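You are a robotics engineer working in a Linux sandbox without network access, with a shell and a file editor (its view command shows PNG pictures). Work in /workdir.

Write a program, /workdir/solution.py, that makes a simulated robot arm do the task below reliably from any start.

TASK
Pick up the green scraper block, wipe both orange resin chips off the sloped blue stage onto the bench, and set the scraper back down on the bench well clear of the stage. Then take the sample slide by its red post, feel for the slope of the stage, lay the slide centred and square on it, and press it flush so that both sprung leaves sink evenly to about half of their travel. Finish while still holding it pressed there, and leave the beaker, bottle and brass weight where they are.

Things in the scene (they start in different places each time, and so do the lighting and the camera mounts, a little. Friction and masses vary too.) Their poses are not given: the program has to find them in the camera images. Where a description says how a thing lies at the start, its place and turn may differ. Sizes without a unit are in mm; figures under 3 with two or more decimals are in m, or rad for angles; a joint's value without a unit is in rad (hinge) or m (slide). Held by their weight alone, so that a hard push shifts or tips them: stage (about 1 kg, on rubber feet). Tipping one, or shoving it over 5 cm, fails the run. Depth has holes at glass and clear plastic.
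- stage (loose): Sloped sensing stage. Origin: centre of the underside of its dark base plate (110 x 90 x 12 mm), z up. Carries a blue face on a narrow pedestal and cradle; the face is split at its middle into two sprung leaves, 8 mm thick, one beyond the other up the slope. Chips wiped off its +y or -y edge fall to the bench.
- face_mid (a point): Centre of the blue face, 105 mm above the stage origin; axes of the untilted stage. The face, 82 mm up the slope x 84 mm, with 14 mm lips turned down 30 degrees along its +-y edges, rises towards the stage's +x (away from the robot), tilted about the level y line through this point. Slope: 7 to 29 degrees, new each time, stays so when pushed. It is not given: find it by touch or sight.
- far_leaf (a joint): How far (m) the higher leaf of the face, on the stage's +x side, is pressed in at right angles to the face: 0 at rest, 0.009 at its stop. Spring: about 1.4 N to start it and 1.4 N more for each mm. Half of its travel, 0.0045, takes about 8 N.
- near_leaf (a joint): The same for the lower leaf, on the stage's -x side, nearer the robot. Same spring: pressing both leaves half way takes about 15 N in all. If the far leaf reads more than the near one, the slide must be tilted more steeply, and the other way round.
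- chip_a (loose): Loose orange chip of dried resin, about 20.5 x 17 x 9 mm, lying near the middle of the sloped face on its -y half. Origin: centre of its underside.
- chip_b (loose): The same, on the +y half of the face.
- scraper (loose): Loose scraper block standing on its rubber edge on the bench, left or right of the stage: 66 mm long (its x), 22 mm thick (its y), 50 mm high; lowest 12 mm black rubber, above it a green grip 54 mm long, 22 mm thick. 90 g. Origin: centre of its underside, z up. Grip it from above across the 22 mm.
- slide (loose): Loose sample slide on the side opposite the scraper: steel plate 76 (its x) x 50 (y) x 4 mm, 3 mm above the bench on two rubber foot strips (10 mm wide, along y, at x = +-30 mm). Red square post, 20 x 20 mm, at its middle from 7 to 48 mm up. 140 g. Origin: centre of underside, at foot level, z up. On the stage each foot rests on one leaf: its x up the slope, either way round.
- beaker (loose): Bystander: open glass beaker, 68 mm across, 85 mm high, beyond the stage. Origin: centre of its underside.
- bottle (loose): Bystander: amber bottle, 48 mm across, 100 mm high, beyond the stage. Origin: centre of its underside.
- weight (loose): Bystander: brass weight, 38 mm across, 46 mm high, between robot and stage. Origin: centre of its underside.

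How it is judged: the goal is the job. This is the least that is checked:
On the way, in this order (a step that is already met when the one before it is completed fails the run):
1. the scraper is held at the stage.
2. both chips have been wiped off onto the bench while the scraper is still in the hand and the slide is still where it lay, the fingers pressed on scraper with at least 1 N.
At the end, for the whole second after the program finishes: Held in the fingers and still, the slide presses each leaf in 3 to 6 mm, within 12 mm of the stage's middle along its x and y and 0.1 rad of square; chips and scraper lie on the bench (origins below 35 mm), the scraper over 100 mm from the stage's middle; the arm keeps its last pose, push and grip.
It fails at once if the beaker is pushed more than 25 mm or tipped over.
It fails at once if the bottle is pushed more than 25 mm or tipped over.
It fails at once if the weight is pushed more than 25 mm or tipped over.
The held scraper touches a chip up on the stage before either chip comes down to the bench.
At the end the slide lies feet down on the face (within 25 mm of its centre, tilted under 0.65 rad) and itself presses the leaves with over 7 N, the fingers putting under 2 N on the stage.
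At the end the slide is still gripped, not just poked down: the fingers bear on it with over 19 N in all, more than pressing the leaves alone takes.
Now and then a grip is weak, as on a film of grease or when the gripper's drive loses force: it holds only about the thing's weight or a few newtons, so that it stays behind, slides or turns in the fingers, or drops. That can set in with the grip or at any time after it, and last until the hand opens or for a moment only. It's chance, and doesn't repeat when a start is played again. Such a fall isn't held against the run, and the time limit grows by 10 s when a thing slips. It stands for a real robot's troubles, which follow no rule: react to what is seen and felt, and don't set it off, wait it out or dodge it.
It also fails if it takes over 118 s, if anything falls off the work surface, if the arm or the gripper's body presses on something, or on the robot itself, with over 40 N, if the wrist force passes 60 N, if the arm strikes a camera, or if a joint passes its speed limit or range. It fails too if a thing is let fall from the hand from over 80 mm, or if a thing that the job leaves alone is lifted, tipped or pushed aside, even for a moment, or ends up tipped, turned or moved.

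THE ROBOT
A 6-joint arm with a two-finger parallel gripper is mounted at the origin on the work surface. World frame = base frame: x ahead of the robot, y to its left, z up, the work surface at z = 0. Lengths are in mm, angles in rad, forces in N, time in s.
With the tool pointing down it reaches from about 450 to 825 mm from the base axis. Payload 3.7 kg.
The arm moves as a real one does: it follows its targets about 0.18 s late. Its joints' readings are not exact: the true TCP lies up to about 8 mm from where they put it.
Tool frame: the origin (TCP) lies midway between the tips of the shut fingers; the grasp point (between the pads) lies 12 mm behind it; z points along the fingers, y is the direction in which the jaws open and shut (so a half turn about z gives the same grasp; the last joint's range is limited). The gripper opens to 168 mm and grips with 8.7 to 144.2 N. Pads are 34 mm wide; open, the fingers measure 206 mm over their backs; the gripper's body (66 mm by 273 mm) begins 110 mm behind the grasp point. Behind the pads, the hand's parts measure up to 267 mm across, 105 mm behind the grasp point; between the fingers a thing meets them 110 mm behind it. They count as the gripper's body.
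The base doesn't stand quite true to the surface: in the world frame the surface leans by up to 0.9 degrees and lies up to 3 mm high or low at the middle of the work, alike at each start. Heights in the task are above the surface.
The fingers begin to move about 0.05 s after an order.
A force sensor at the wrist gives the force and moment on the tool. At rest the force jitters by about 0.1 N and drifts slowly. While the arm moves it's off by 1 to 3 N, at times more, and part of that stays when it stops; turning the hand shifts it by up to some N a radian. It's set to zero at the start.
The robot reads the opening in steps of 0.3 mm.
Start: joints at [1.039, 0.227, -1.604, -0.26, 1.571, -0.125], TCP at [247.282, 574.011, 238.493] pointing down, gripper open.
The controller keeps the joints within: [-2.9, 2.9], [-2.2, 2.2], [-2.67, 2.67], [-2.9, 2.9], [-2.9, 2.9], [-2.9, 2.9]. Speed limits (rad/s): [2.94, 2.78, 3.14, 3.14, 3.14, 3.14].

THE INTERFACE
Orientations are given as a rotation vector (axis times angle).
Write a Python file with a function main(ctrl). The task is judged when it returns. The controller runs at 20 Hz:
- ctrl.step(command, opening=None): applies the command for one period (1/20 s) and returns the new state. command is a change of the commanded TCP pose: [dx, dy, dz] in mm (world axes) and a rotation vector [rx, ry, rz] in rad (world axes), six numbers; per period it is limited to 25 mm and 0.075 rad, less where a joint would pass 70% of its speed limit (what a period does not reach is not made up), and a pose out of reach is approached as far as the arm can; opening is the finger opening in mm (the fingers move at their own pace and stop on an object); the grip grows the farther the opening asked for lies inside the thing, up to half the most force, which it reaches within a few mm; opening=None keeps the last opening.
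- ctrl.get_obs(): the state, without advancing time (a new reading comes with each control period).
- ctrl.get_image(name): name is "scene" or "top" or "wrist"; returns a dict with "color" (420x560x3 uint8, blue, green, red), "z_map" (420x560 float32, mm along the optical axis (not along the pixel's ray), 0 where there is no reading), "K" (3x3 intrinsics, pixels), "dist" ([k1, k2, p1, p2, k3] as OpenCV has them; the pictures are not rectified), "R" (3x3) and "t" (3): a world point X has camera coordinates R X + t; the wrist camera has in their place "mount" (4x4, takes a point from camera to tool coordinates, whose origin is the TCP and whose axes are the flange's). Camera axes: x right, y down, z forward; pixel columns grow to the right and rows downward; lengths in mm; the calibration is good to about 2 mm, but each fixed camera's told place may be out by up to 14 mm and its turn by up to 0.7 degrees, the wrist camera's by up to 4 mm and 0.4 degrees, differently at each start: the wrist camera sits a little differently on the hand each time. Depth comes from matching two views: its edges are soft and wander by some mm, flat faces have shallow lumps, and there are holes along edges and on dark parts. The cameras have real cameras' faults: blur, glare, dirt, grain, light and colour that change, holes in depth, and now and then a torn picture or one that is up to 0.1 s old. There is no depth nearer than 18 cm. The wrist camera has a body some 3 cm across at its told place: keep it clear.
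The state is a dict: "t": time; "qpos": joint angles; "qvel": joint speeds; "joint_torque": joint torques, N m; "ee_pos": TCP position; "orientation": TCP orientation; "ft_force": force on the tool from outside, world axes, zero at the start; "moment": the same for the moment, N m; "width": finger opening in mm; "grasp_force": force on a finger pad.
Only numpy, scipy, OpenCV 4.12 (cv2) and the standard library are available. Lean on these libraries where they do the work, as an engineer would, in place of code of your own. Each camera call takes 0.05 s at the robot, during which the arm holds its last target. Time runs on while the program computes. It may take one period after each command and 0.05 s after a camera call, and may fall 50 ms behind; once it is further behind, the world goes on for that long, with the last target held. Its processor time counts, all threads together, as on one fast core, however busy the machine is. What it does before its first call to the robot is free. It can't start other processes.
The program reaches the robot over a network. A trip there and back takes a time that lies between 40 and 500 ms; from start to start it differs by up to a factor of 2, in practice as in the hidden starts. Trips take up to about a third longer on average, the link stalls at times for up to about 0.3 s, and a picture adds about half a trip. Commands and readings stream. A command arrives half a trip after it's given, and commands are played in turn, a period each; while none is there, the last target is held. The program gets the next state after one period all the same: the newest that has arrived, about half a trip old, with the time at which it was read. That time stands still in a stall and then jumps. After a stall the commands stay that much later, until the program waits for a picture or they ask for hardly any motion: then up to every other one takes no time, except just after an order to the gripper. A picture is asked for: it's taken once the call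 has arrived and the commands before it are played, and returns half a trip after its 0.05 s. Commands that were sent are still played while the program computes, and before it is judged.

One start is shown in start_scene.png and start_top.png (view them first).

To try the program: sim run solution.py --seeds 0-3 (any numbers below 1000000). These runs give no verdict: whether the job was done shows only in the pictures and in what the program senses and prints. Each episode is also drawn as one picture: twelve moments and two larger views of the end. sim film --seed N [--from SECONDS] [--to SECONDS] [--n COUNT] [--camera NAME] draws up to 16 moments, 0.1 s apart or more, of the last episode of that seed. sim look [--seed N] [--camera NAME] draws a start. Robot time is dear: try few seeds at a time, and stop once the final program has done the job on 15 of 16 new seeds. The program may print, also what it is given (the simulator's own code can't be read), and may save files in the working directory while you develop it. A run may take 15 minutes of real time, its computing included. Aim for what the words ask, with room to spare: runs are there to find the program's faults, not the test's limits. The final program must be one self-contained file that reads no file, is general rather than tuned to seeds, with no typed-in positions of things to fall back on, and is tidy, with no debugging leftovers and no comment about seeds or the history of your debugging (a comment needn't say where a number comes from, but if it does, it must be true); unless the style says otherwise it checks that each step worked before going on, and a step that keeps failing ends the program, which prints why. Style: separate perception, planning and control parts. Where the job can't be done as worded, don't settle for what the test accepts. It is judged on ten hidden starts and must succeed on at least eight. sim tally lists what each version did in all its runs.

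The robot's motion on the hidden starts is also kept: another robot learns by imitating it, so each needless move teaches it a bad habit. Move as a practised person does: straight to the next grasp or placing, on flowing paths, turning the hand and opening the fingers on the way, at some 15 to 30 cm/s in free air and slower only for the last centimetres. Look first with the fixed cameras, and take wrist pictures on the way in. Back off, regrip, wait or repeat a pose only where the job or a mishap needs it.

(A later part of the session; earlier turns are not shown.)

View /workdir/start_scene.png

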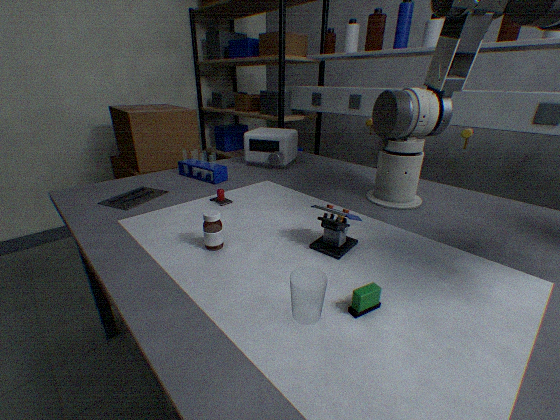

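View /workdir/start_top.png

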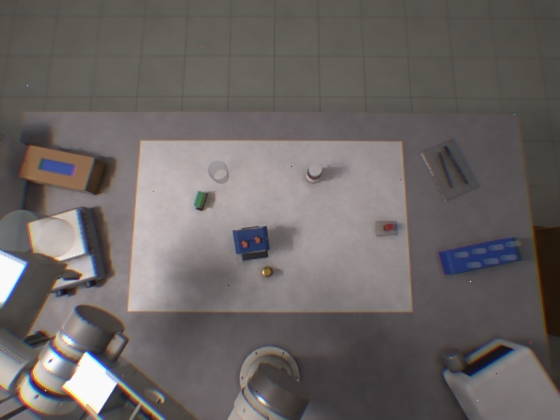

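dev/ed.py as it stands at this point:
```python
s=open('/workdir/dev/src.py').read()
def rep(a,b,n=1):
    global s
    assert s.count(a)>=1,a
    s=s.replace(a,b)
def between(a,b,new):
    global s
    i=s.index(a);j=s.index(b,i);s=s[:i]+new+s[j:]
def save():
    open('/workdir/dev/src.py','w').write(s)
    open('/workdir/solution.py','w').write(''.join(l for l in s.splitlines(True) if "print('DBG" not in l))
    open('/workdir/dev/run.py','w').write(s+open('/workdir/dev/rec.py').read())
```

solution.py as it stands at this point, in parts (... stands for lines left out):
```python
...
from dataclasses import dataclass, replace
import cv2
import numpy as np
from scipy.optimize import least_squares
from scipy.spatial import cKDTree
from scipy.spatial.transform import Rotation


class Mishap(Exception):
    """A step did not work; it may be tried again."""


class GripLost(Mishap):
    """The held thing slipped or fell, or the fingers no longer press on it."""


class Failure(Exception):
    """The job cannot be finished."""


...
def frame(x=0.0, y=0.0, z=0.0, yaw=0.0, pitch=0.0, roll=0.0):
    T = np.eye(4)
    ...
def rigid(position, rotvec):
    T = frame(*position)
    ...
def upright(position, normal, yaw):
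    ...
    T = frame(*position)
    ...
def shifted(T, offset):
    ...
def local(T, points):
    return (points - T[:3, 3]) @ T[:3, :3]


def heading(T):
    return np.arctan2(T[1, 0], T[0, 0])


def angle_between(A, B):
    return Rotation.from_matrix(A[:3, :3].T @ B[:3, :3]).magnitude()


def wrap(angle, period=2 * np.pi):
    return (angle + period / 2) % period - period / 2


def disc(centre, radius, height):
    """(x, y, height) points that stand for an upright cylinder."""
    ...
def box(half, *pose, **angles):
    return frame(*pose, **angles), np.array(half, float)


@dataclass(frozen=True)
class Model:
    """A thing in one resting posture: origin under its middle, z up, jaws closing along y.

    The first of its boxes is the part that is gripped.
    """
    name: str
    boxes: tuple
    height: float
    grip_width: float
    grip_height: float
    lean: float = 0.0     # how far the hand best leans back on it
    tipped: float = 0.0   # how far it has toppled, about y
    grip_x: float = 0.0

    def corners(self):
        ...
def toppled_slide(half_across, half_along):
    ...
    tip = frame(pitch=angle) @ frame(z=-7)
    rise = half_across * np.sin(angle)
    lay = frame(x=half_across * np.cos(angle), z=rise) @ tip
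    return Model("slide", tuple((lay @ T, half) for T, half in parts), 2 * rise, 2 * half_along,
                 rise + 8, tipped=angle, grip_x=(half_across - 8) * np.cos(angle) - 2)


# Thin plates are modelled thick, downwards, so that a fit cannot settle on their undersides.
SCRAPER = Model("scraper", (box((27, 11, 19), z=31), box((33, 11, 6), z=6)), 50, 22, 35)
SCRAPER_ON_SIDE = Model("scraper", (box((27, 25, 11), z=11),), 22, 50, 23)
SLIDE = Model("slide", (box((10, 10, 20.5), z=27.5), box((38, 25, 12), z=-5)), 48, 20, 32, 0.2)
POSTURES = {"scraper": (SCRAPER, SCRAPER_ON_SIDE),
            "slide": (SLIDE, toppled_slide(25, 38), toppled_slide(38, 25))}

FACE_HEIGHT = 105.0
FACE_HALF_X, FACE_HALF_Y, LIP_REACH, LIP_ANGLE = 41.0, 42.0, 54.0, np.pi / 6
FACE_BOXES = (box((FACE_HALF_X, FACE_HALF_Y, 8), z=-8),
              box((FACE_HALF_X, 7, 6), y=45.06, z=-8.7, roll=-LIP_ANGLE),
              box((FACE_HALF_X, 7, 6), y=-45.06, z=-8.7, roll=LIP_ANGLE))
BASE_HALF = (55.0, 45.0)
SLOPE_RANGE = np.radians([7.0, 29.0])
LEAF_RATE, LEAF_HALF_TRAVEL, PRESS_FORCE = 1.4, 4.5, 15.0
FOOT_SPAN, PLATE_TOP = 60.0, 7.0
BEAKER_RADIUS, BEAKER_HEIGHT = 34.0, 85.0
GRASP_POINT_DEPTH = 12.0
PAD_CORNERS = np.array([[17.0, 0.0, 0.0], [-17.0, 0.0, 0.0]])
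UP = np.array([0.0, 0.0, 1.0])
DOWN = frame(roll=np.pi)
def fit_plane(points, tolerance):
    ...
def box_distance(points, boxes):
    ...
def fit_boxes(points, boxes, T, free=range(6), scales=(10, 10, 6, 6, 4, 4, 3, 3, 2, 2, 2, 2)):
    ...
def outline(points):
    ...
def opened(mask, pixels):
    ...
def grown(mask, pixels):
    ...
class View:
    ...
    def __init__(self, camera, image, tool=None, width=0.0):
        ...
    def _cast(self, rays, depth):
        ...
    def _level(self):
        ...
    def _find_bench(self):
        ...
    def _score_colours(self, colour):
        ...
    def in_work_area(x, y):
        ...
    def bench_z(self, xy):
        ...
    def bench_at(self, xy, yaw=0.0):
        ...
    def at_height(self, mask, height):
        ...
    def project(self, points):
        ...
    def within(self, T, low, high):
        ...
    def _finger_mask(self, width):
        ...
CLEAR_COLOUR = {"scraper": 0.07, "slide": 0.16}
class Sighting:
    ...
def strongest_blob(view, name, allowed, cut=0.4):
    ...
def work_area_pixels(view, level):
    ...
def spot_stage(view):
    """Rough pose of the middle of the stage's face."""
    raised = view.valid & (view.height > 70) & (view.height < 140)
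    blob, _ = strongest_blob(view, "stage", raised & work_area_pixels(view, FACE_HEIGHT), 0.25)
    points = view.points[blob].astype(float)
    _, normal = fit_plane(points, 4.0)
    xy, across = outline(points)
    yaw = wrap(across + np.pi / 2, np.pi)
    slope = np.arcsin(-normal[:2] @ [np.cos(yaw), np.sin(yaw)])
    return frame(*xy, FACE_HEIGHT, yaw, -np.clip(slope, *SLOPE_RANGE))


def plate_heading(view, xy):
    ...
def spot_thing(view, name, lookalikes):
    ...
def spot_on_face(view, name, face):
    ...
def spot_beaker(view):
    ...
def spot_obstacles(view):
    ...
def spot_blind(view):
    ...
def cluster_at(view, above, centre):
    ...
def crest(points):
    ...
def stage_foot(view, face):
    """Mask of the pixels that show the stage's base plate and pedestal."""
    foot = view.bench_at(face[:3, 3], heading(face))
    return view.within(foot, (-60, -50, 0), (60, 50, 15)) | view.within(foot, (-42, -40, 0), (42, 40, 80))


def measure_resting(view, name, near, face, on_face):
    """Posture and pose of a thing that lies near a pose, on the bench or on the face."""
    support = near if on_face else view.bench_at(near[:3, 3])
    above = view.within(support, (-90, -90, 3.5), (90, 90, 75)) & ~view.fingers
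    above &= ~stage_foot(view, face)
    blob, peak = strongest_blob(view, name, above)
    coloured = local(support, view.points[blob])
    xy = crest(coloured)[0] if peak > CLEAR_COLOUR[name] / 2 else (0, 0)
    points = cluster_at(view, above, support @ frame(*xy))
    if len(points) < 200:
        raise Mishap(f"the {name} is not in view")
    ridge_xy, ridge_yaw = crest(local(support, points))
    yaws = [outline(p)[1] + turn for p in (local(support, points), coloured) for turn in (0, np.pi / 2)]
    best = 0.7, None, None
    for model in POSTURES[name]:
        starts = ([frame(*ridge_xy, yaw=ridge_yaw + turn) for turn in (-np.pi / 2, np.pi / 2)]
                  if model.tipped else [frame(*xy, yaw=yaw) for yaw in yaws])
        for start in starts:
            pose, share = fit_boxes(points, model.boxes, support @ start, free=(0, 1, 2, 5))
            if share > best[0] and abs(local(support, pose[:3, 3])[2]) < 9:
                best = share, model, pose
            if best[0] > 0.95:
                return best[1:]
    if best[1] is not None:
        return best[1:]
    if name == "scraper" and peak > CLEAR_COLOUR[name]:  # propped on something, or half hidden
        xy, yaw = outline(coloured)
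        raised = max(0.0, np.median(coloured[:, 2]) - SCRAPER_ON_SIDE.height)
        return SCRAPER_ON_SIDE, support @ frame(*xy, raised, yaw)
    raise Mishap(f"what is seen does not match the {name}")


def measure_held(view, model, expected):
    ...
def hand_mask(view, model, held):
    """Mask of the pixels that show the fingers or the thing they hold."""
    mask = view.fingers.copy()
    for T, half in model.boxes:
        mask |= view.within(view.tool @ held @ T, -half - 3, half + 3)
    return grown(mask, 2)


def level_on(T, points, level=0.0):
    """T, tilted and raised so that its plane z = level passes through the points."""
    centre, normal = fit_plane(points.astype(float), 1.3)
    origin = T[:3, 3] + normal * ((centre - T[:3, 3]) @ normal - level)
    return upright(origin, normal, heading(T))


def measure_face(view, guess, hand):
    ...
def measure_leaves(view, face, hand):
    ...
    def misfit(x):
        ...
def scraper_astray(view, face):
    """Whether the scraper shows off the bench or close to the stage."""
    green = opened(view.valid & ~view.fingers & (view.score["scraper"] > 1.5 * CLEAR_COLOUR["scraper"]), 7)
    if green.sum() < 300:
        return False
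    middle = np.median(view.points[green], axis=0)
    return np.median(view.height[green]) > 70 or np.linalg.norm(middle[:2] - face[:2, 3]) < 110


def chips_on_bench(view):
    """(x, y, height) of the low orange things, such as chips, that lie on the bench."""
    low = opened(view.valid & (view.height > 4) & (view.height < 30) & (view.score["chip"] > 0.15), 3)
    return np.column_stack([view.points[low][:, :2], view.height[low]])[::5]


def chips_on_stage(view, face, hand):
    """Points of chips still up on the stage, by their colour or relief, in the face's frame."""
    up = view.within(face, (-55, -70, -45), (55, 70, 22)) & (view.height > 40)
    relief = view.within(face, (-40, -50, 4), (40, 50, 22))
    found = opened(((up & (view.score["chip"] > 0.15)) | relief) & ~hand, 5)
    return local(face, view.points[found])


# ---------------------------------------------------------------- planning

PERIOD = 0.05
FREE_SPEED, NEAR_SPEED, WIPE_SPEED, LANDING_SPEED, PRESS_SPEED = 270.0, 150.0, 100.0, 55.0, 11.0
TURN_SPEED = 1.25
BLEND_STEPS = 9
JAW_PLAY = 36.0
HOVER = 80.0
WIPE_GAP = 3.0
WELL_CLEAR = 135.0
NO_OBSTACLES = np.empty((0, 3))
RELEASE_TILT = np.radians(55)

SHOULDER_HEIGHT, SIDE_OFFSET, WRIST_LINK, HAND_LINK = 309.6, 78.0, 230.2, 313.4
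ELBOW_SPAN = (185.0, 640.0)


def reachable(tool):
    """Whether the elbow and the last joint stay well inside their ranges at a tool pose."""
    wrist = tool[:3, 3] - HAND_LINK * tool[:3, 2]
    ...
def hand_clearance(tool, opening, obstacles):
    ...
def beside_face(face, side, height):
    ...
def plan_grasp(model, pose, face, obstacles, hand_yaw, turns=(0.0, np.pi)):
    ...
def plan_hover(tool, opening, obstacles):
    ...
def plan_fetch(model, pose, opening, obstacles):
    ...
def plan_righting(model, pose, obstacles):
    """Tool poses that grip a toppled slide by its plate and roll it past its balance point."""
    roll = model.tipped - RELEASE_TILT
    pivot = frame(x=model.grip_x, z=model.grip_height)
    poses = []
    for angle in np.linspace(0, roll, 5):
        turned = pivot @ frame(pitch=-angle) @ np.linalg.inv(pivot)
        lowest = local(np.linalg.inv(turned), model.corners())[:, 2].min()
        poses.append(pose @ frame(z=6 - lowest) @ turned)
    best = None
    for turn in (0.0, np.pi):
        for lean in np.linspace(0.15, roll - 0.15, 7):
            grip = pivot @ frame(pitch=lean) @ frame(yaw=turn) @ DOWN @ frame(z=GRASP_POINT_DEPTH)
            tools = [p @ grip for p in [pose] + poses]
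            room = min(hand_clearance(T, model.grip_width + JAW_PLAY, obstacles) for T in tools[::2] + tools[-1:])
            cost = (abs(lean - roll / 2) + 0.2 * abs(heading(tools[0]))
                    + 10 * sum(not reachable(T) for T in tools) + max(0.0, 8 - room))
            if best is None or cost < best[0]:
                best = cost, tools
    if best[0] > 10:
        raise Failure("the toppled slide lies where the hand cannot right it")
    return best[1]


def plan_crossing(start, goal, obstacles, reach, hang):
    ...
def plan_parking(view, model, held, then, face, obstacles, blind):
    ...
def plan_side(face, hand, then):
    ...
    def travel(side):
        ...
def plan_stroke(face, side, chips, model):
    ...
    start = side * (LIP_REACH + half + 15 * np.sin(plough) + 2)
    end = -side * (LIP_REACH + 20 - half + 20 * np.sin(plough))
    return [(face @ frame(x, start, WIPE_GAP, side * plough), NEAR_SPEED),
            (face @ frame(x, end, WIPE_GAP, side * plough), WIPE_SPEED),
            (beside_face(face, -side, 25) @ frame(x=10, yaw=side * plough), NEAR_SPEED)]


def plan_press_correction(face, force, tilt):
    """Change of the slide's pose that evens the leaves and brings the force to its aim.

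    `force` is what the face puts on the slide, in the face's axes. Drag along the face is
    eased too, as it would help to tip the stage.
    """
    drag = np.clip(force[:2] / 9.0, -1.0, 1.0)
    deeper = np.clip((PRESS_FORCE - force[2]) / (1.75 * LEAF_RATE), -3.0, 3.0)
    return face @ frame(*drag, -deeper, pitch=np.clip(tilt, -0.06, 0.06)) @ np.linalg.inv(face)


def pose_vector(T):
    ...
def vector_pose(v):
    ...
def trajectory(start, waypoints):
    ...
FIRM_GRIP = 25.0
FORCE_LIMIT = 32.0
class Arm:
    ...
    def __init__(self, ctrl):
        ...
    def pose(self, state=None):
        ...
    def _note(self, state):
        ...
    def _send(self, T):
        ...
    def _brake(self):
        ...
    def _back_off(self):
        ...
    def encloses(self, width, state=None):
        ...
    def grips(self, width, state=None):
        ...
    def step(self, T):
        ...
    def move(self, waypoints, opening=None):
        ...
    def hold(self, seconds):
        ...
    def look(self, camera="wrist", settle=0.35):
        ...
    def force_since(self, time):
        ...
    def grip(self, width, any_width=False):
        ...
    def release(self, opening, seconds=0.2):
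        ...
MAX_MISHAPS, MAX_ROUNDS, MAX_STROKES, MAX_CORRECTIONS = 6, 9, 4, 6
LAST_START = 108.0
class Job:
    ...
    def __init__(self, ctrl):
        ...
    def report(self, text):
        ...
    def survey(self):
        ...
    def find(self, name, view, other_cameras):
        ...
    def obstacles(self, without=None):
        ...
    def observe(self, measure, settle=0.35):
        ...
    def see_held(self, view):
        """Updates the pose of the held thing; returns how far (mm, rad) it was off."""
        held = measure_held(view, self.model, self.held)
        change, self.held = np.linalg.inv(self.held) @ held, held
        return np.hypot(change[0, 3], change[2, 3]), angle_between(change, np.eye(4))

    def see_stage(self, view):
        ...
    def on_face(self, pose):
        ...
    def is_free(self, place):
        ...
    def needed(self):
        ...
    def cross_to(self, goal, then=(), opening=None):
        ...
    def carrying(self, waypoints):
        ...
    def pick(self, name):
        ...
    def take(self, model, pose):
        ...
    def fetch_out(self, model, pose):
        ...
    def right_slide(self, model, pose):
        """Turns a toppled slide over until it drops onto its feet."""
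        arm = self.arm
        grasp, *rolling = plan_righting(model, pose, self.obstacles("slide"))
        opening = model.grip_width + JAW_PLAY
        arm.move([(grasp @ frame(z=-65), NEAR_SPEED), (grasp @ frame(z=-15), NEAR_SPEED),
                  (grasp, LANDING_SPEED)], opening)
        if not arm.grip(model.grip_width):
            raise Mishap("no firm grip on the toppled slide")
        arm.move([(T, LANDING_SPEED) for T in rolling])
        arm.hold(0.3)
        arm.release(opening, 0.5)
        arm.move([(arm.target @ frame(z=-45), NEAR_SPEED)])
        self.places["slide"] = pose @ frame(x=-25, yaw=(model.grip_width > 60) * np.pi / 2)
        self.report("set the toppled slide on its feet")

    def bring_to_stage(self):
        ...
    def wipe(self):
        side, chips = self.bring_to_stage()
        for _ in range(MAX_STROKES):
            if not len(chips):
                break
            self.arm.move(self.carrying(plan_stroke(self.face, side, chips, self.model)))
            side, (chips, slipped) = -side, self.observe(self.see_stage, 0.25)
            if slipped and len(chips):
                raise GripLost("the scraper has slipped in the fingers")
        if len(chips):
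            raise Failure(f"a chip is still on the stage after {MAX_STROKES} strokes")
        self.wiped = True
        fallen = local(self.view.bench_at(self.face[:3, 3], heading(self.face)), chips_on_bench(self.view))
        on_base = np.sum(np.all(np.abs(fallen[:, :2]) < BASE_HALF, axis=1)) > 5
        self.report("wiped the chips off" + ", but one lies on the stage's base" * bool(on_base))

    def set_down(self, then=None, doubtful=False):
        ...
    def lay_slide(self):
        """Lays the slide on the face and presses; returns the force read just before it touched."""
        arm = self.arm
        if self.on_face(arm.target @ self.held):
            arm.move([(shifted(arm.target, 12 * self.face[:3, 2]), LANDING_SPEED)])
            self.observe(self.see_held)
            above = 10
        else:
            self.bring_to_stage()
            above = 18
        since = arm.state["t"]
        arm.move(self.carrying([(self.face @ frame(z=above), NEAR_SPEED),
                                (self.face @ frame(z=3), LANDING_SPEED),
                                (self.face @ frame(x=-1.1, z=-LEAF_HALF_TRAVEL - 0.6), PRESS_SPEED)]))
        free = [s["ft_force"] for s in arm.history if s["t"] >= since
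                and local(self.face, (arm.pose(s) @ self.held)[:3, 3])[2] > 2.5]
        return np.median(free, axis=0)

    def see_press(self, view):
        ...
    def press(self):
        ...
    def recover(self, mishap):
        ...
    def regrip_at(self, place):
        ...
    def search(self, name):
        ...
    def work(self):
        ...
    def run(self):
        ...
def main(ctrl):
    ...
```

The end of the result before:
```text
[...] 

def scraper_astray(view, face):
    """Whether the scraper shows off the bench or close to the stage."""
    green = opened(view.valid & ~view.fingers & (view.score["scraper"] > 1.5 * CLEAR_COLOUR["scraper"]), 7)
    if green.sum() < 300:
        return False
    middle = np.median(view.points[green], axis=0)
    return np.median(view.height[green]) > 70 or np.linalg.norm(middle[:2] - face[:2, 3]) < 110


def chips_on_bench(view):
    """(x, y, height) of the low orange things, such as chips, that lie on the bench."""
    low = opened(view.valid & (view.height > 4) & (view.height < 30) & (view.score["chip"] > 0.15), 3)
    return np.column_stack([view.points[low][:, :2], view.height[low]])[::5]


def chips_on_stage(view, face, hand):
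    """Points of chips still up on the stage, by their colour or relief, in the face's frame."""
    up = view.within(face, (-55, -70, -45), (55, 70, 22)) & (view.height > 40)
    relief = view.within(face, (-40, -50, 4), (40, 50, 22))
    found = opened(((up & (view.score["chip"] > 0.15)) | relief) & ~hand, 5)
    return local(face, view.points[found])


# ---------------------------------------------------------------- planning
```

```bash
cd /workdir/dev; python3 - <<'E'
from ed import *
rep("    xy, across = outline(points)\n    yaw = wrap(across + np.pi / 2, np.pi)","    xy, edge = outline(points)\n    yaw = wrap(edge, np.pi / 2)")
rep("def wrap(angle, period=2 * np.pi)","def wrap(angle, period)")
rep('''def level_on(T, points, level=0.0):
    """T, tilted and raised so that its plane z = level passes through the points."""''','''def level_on(T, points):
    """T, tilted and raised so that its xy plane passes through the points."""''')
rep("@ normal - level)","@ normal)")
rep('''    if name == "scraper" and peak > CLEAR_COLOUR[name]:  # propped on something, or half hidden
        xy, yaw = outline(coloured)
        raised = max(0.0, np.median(coloured[:, 2]) - SCRAPER_ON_SIDE.height)
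        return SCRAPER_ON_SIDE, support @ frame(*xy, raised, yaw)''','''    raised = np.median(coloured[:, 2]) - SCRAPER_ON_SIDE.height
    if name == "scraper" and peak > CLEAR_COLOUR[name] and raised < 18:  # propped or half hidden
        xy, yaw = outline(coloured)
        return SCRAPER_ON_SIDE, support @ frame(*xy, max(raised, 0.0), yaw)''')
rep('''    return view.within(foot, (-60, -50, 0), (60, 50, 15)) | view.within(foot, (-42, -40, 0), (42, 40, 80))''','''    return (view.within(foot, (-60, -50, 0), (60, 50, 15))
            | view.within(foot, (-42, -40, 0), (42, 40, 80)))''')
rep('''    yaws = [outline(p)[1] + turn for p in (local(support, points), coloured) for turn in (0, np.pi / 2)]''','''    yaws = [outline(p)[1] + turn
            for p in (local(support, points), coloured) for turn in (0, np.pi / 2)]''')
rep('''    green = opened(view.valid & ~view.fingers & (view.score["scraper"] > 1.5 * CLEAR_COLOUR["scraper"]), 7)''','''    green = view.score["scraper"] > 1.5 * CLEAR_COLOUR["scraper"]
    green = opened(green & view.valid & ~view.fingers, 7)''')
rep('''    low = opened(view.valid & (view.height > 4) & (view.height < 30) & (view.score["chip"] > 0.15), 3)''','''    low = view.valid & (view.height > 4) & (view.height < 30)
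    low = opened(low & (view.score["chip"] > 0.15), 3)''')
rep('''            room = min(hand_clearance(T, model.grip_width + JAW_PLAY, obstacles) for T in tools[::2] + tools[-1:])''','''            room = min(hand_clearance(T, model.grip_width + JAW_PLAY, obstacles)
                       for T in (tools[0], tools[-1]))''')
rep('''        fallen = local(self.view.bench_at(self.face[:3, 3], heading(self.face)), chips_on_bench(self.view))
        on_base = np.sum(np.all(np.abs(fallen[:, :2]) < BASE_HALF, axis=1)) > 5
        self.report("wiped the chips off" + ", but one lies on the stage's base" * bool(on_base))
''','''        self.report("wiped the chips off")
        if chip_on_base(self.view, self.face):
            self.report("a chip has come to rest on the stage's base plate, not on the bench")
''')
rep('''def chips_on_stage''','''def chip_on_base(view, face):
    fallen = local(view.bench_at(face[:3, 3], heading(face)), chips_on_bench(view))
    return np.sum(np.all(np.abs(fallen[:, :2]) < BASE_HALF, axis=1)) > 5


def chips_on_stage''')
rep('''        arm.move(self.carrying([(self.face @ frame(z=above), NEAR_SPEED),
                                (self.face @ frame(z=3), LANDING_SPEED),
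                                (self.face @ frame(x=-1.1, z=-LEAF_HALF_TRAVEL - 0.6), PRESS_SPEED)]))
''','''        arm.move(self.carrying(plan_press(self.face, above)))
''')
rep('''def plan_press_correction''','''def plan_press(face, height):
    """Poses of the slide from a height above the face down to half of the leaves' travel.

    The end lies a little deeper and downhill, as the arm gives under the load.
    """
    return [(face @ frame(z=height), NEAR_SPEED), (face @ frame(z=3), LANDING_SPEED),
            (face @ frame(x=-1.1, z=-LEAF_HALF_TRAVEL - 0.6), PRESS_SPEED)]


def plan_press_correction''')
rep('''def angle_between(A, B):
    return Rotation.from_matrix(A[:3, :3].T @ B[:3, :3]).magnitude()''','''def turn_of(T):
    return Rotation.from_matrix(T[:3, :3]).magnitude()''')
rep("angle_between(change, np.eye(4))","turn_of(change)")
rep('"""The held thing slipped or fell, or the fingers no longer press on it."""','"""The held thing gives way in the fingers, so a fresh grip is needed."""')
rep("# Thin plates are modelled thick, downwards, so that a fit cannot settle on their undersides.","# The slide's plate and the stage's leaves are modelled thicker than they are, downwards,\n# so that a fit cannot settle on their undersides.")
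rep("    grip_x: float = 0.0\n","    grip_x: float = 0.0   # where along x a toppled thing is gripped\n")
rep("PERIOD = 0.05\nFREE","PERIOD = 0.05\n# Speeds in mm/s and rad/s.\nFREE")
rep("JAW_PLAY = 36.0\nHOVER = 80.0\nWIPE_GAP = 3.0\nWELL_CLEAR = 135.0\n","JAW_PLAY = 36.0     # how much wider than a thing the fingers open\nHOVER = 80.0        # distance from a grasp at which the wrist picture is taken\nWIPE_GAP = 3.0      # the blade skims the face, so as not to drag the stage\nWELL_CLEAR = 135.0  # least distance of the scraper from the stage's middle\n")
rep("SHOULDER_HEIGHT, SIDE","# The arm's links, and the range of distances from shoulder to wrist that the elbow may span.\nSHOULDER_HEIGHT, SIDE")
rep('''        self.places["slide"] = pose @ frame(x=-25, yaw=(model.grip_width > 60) * np.pi / 2)''','''        long_edge_down = model.grip_width > 60
        self.places["slide"] = pose @ frame(x=-25, yaw=np.pi / 2 if long_edge_down else 0.0)''')
save()
E
cd ..; awk 'length>100' solution.py; grep -n "DBG\|dbg\|seed" solution.py; sed -n '/# -- mishaps/,$p' solution.py; md5sum solution.py; sim run solution.py --seeds 100-107
```

```text
    # -- mishaps

    def recover(self, mishap):
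        """Gets back to a firm grip, or to an open hand and a known place for the thing."""
        arm = self.arm
        if self.model is None:
            return self.search(self.needed())
        model = self.model
        arm.watched_width = None
        arm.hold(0.3)
        if arm.state["width"] > model.grip_width - 4:
            self.view = arm.look()
        if arm.state["width"] <= model.grip_width - 4:
            return self.search(model.name)
        try:
            shift, turn = self.see_held(self.view)
            seen, sound = True, shift < 8 and turn < 0.12 and not isinstance(mishap, GripLost)
        except Mishap:
            seen = sound = False
        pose = self.view.tool @ self.held
        bench = self.view.bench_at(pose[:3, 3], heading(pose))
        if sound and arm.grips(model.grip_width):
            arm.watched_width = model.grip_width
        elif seen and model is SLIDE and self.on_face(pose):
            self.regrip_at(self.face @ frame(*local(self.face, pose[:3, 3])[:2]))
        elif seen and pose[2, 3] - bench[2, 3] < 45 and self.is_free(bench):
            self.regrip_at(bench)
        else:
            self.set_down(doubtful=True)

    def regrip_at(self, place):
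        """Rests the held thing, with no load on it, at a place close by and takes a fresh grip."""
        arm, model = self.arm, self.model
        arm.move(self.carrying([(place, LANDING_SPEED)]))
        arm.hold(0.3)
        arm.release(model.grip_width + JAW_PLAY, 0.4)
        self.model = None
        self.view = arm.look()
        pose = self.view.tool @ measure_held(self.view, model, self.held)
        obstacles = NO_OBSTACLES if self.on_face(pose) else self.obstacles()
        tool, held, _ = plan_grasp(model, pose, self.face, obstacles, heading(arm.target), (0.0,))
        arm.move([(tool, LANDING_SPEED)])
        self.take(model, tool @ held)

    def search(self, name):
        """Opens the hand and finds a thing that is not where it was thought to be."""
        arm = self.arm
        self.model = None
        self.places.pop(name, None)
        arm.release(max(arm.opening, POSTURES[name][0].grip_width + JAW_PLAY), 0.3)
        view = arm.look()
        place = spot_on_face(view, name, self.face)
        self.places[name] = self.find(name, view, ("top", "scene")) if place is None else place
        if name not in self.handled:
            self.homes[name] = self.places[name][:2, 3].copy()

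    def work(self):
        """Does what is left of the job. A fallen thing may take more than one pick."""
        if not self.homes:
            self.survey()
        for _ in range(MAX_ROUNDS):
            name = self.needed()
            if self.model is None:
                self.pick(name)
            elif name == "slide":
                return self.press()
            elif not self.wiped:
                self.wipe()
            else:
                self.set_down(self.places["slide"][:3, 3])
        raise Failure(f"the {self.needed()} does not stay where it is put")

    def run(self):
        mishap = None
        for _ in range(MAX_MISHAPS + 1):
            try:
                if mishap and self.homes:
                    self.recover(mishap)
                return self.work()
            except Mishap as error:
                mishap = error
                self.report(f"mishap: {error}")
            if self.arm.state["t"] > LAST_START:
                raise Failure(f"time ran out after a mishap ({mishap})")
        raise Failure(f"too many mishaps, the last being that {mishap}")


def main(ctrl):
    try:
        Job(ctrl).run()
    except Failure as reason:
        print(f"Stopped: {reason}.")
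3b00abb28d404efb9dc92c1dce2ac13c  solution.py
seed 100: ran (24.91 s, 0.5 s of it while the program computed)
  peaks (forces smoothed over 0.04 s; joint_speed as a share of its limit): {'wrist_N': 16.31, 'joint_speed': 0.44}
  printed:
    [  5.8 s] gripped the scraper
    [  8.1 s] wiped the chips off
    [ 11.0 s] set the scraper down
    [ 15.4 s] gripped the slide
    [ 23.2 s] pressing with 15.5 N: far leaf in 4.6 mm, near leaf 4.7 mm, slide 0.4 mm off centre and 0.005 rad off square
seed 101: ran (27.54 s, 0.57 s of it while the program computed)
  peaks (forces smoothed over 0.04 s; joint_speed as a share of its limit): {'wrist_N': 14.92, 'joint_speed': 0.55}
  printed:
    [  7.5 s] gripped the scraper
    [ 13.1 s] wiped the chips off
    [ 15.0 s] set the scraper down
    [ 19.5 s] gripped the slide
    [ 25.8 s] pressing with 13.9 N: far leaf in 4.4 mm, near leaf 4.2 mm, slide 0.3 mm off centre and 0.001 rad off square
seed 102: ran (26.56 s, 0.55 s of it while the program computed)
  peaks (forces smoothed over 0.04 s; joint_speed as a share of its limit): {'wrist_N': 15.41, 'joint_speed': 0.46}
  printed:
    [  5.3 s] gripped the scraper
    [ 11.6 s] wiped the chips off
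    [ 13.7 s] set the scraper down
    [ 18.3 s] gripped the slide
    [ 25.0 s] pressing with 15.7 N: far leaf in 4.6 mm, near leaf 4.9 mm, slide 0.8 mm off centre and 0.010 rad off square
seed 103: ran (35.11 s, 0.62 s of it while the program computed)
  peaks (forces smoothed over 0.04 s; joint_speed as a share of its limit): {'wrist_N': 15.15, 'joint_speed': 0.42}
  printed:
    [  7.1 s] gripped the scraper
    [ 13.9 s] wiped the chips off
    [ 15.8 s] set the scraper down
    [ 20.6 s] gripped the slide
    [ 21.1 s] mishap: the fingers no longer press on the thing
    [ 25.4 s] gripped the slide
    [ 25.9 s] mishap: the fingers no longer press on the thing
    [ 33.4 s] pressing with 15.3 N: far leaf in 4.7 mm, near leaf 4.8 mm, slide 0.5 mm off centre and 0.015 rad off square
seed 104: ran (29.78 s, 0.57 s of it while the program computed)
  peaks (forces smoothed over 0.04 s; joint_speed as a share of its limit): {'wrist_N': 13.32, 'joint_speed': 0.35}
  printed:
    [  5.6 s] gripped the scraper
    [  6.0 s] mishap: the fingers no longer press on the thing
    [ 10.0 s] gripped the scraper
    [ 16.1 s] wiped the chips off
    [ 17.9 s] set the scraper down
    [ 22.1 s] gripped the slide
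    [ 28.1 s] pressing with 14.1 N: far leaf in 4.4 mm, near leaf 4.5 mm, slide 0.8 mm off centre and 0.016 rad off square
seed 105: ran (32.64 s, 0.39 s of it while the program computed)
  peaks (forces smoothed over 0.04 s; joint_speed as a share of its limit): {'wrist_N': 46.47, 'joint_speed': 0.35}
  printed:
    [  7.0 s] gripped the scraper
    [ 13.1 s] wiped the chips off
    [ 15.1 s] mishap: the hand ran into something
    [ 17.8 s] mishap: the hand ran into something
    [ 20.4 s] mishap: the hand ran into something
    [ 23.2 s] mishap: the hand ran into something
    [ 25.9 s] mishap: the hand ran into something
    [ 28.5 s] mishap: the hand ran into something
    [ 31.1 s] mishap: the hand ran into something
    Stopped: too many mishaps, the last being that the hand ran into something.
seed 106: ran (27.09 s, 0.51 s of it while the program computed)
  peaks (forces smoothed over 0.04 s; joint_speed as a share of its limit): {'wrist_N': 15.08, 'joint_speed': 0.5}
  printed:
    [  6.4 s] gripped the scraper
    [ 12.6 s] wiped the chips off
    [ 14.6 s] set the scraper down
    [ 19.5 s] gripped the slide
    [ 25.5 s] pressing with 15.9 N: far leaf in 4.7 mm, near leaf 4.6 mm, slide 1.3 mm off centre and 0.010 rad off square
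seed 107: ran (30.62 s, 0.34 s of it while the program computed)
  peaks (forces smoothed over 0.04 s; joint_speed as a share of its limit): {'wrist_N': 14.03, 'joint_speed': 0.41}
  printed:
    [  7.8 s] gripped the scraper
    [ 14.0 s] wiped the chips off
    [ 16.0 s] set the scraper down
    [ 20.9 s] gripped the slide
    [ 28.8 s] pressing with 14.3 N: far leaf in 4.7 mm, near leaf 4.8 mm, slide 2.0 mm off centre and 0.024 rad off square
seed 100 drawn, picture: /workdir/pics/film_43_100.png
seed 101 drawn, picture: /workdir/pics/film_43_101.png
seed 102 drawn, picture: /workdir/pics/film_43_102.png
seed 103 drawn, picture: /workdir/pics/film_43_103.png
seed 104 drawn, picture: /workdir/pics/film_43_104.png
seed 105 drawn, picture: /workdir/pics/film_43_105.png
seed 106 drawn, picture: /workdir/pics/film_43_106.png
seed 107 drawn, picture: /workdir/pics/film_43_107.png
8 run
```

View /workdir/pics/film_43_100.png

View /workdir/pics/film_43_105.png

```bash
cd /workdir; sim run dev/run.py --seeds 100 | grep -v fit;  sim run dev/run.py --seeds 105 | grep -v fit
```

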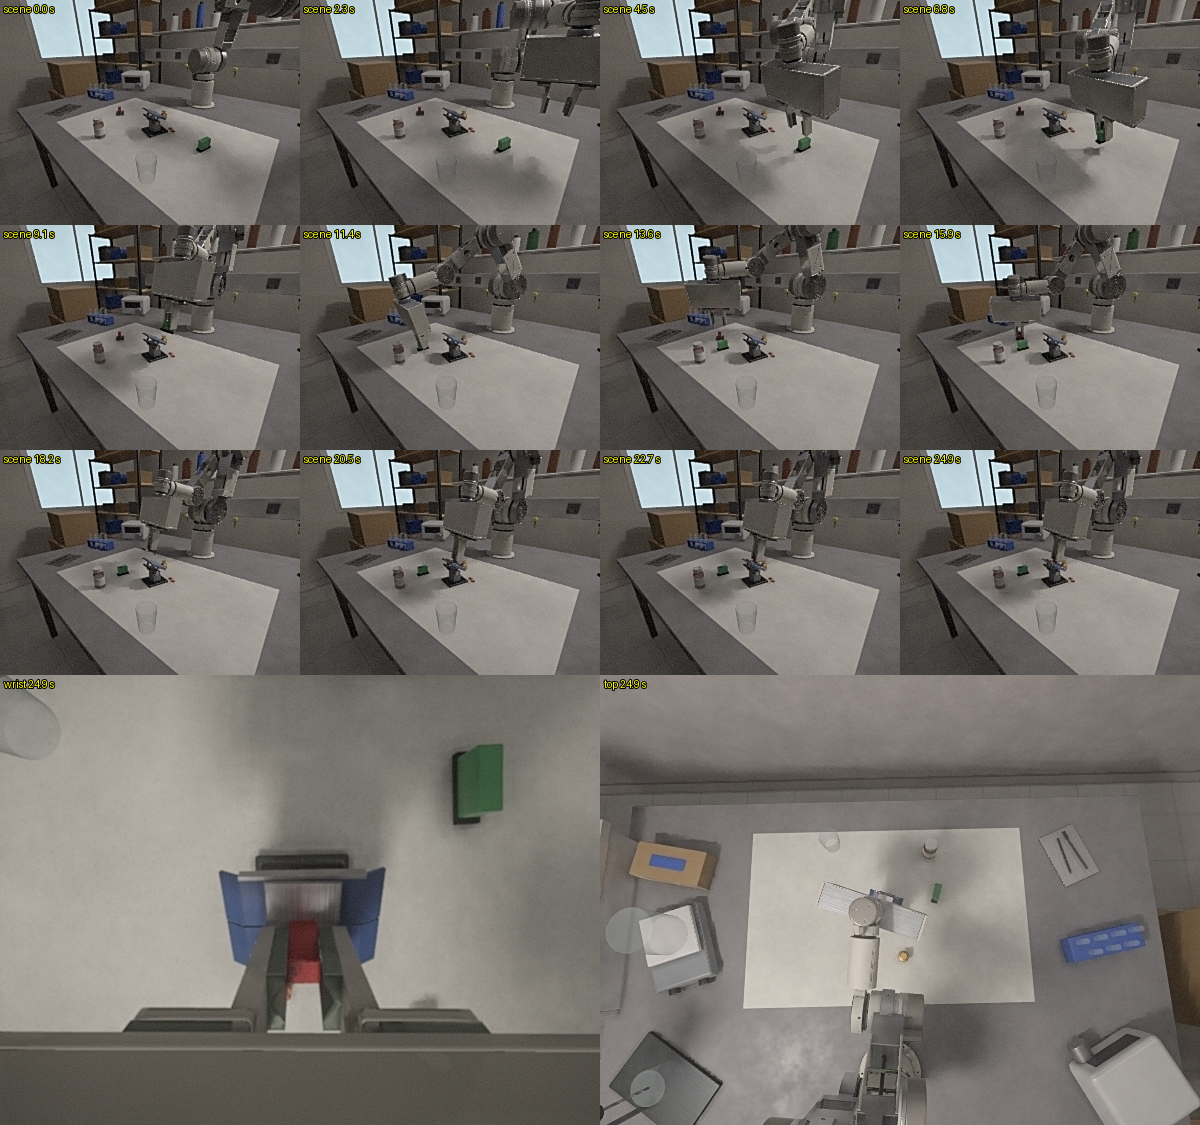

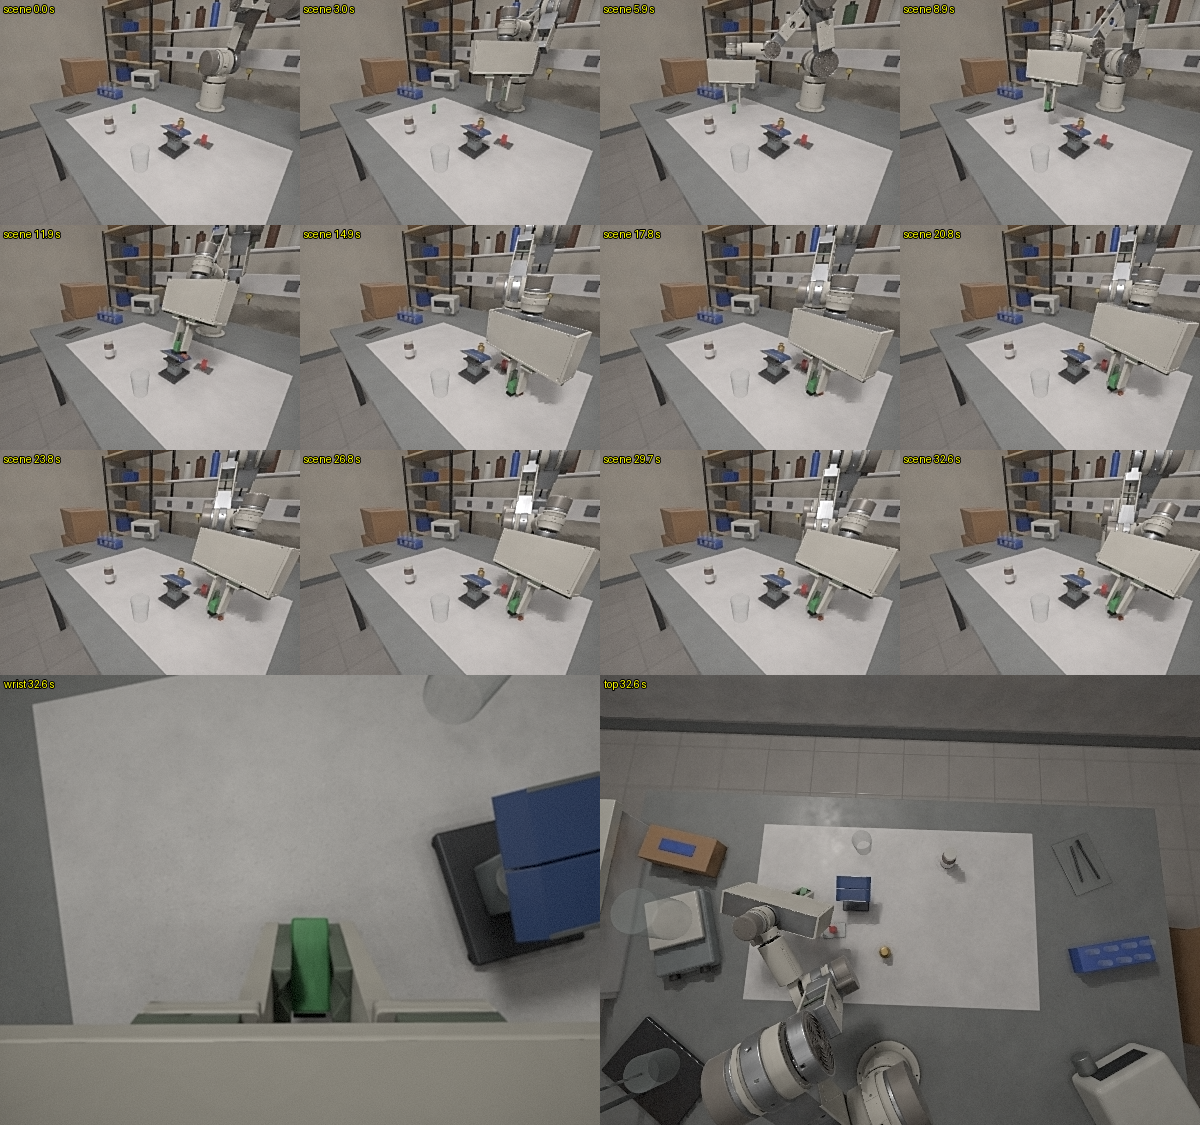

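```text
seed 100: ran (24.86 s, 0.33 s of it while the program computed)
  peaks (forces smoothed over 0.04 s; joint_speed as a share of its limit): {'wrist_N': 16.13, 'joint_speed': 0.45}
  printed:
    [  5.5 s] gripped the scraper
    DBG held [-1.56, 0.98, 0.77, -0.93, 0.34, -1.01]
    DBG face [524.07, 10.21, 97.61, -19.1, -27.78, 0.25]
    [  8.0 s] wiped the chips off
    [ 10.8 s] set the scraper down
    [ 15.4 s] gripped the slide
    DBG held [0.75, 1.87, 1.57, 0.52, -1.11, -0.03]
    DBG face [525.53, 11.89, 97.23, -18.69, -27.92, -0.08]
    DBG held [-0.08, -1.01, -0.05, -0.22, 0.07, 0.15]
    DBG near px 585 y0 -0.4349811300244064
    DBG slide [-0.29, -0.89, -5.0, -0.26, -0.11, 0.11] leaves 4.82786081911794 5.141004439328185
    DBG force [-3.07 -3.16 16.56]
    DBG held [0.21, 0.1, 0.1, -0.43, -0.03, -0.07]
    DBG near px 600 y0 -0.47392669240519303
    DBG slide [-0.22, -0.92, -4.52, -0.67, 0.12, 0.05] leaves 4.600003547985833 4.6963636664925525
    DBG force [-1.64 -1.18 15.46]
    [ 23.2 s] pressing with 15.5 N: far leaf in 4.6 mm, near leaf 4.7 mm, slide 0.9 mm off centre and 0.012 rad off square
    REC r_15763956316
seed 100 drawn, picture: /workdir/pics/film_44_100.png
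1 run
seed 105: ran (28.33 s, 0.42 s of it while the program computed)
  peaks (forces smoothed over 0.04 s; joint_speed as a share of its limit): {'wrist_N': 13.49, 'joint_speed': 0.37}
  printed:
    [  6.9 s] gripped the scraper
    DBG held [0.81, -2.63, 0.59, -0.13, -1.08, -0.02]
    DBG face [572.73, 131.65, 97.72, 0.37, -15.29, -0.01]
    DBG held [-0.14, -0.29, -0.08, 0.27, -0.22, 0.29]
    DBG face [572.9, 130.34, 98.2, 0.42, -15.4, -0.03]
    [ 13.0 s] wiped the chips off
    [ 14.8 s] set the scraper down
    [ 19.3 s] gripped the slide
    DBG held [-0.38, -1.39, 1.28, -1.0, -0.14, -0.53]
    DBG face [573.65, 130.69, 98.56, 0.27, -15.39, 0.12]
    DBG held [0.06, -0.71, -0.08, 1.06, -0.05, -0.19]
    DBG near px 290 y0 0.5510584258500079
    DBG slide [0.05, -0.1, -4.09, 1.07, -0.2, -0.14] leaves 3.842896216711253 4.021673498108493
    DBG force [-3.57  0.78 13.3 ]
    DBG held [-0.06, -0.29, 0.04, 0.33, -0.02, 0.13]
    DBG near px 294 y0 0.6106521080399119
    DBG slide [-0.09, -0.4, -4.54, 1.4, -0.15, -0.02] leaves 4.395362004466182 4.371117243403818
    DBG force [-0.78  0.66 14.63]
    [ 26.8 s] pressing with 14.6 N: far leaf in 4.4 mm, near leaf 4.4 mm, slide 0.4 mm off centre and 0.025 rad off square
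    REC r_15785721278
seed 105 drawn, picture: /workdir/pics/film_45_105.png
1 run
```

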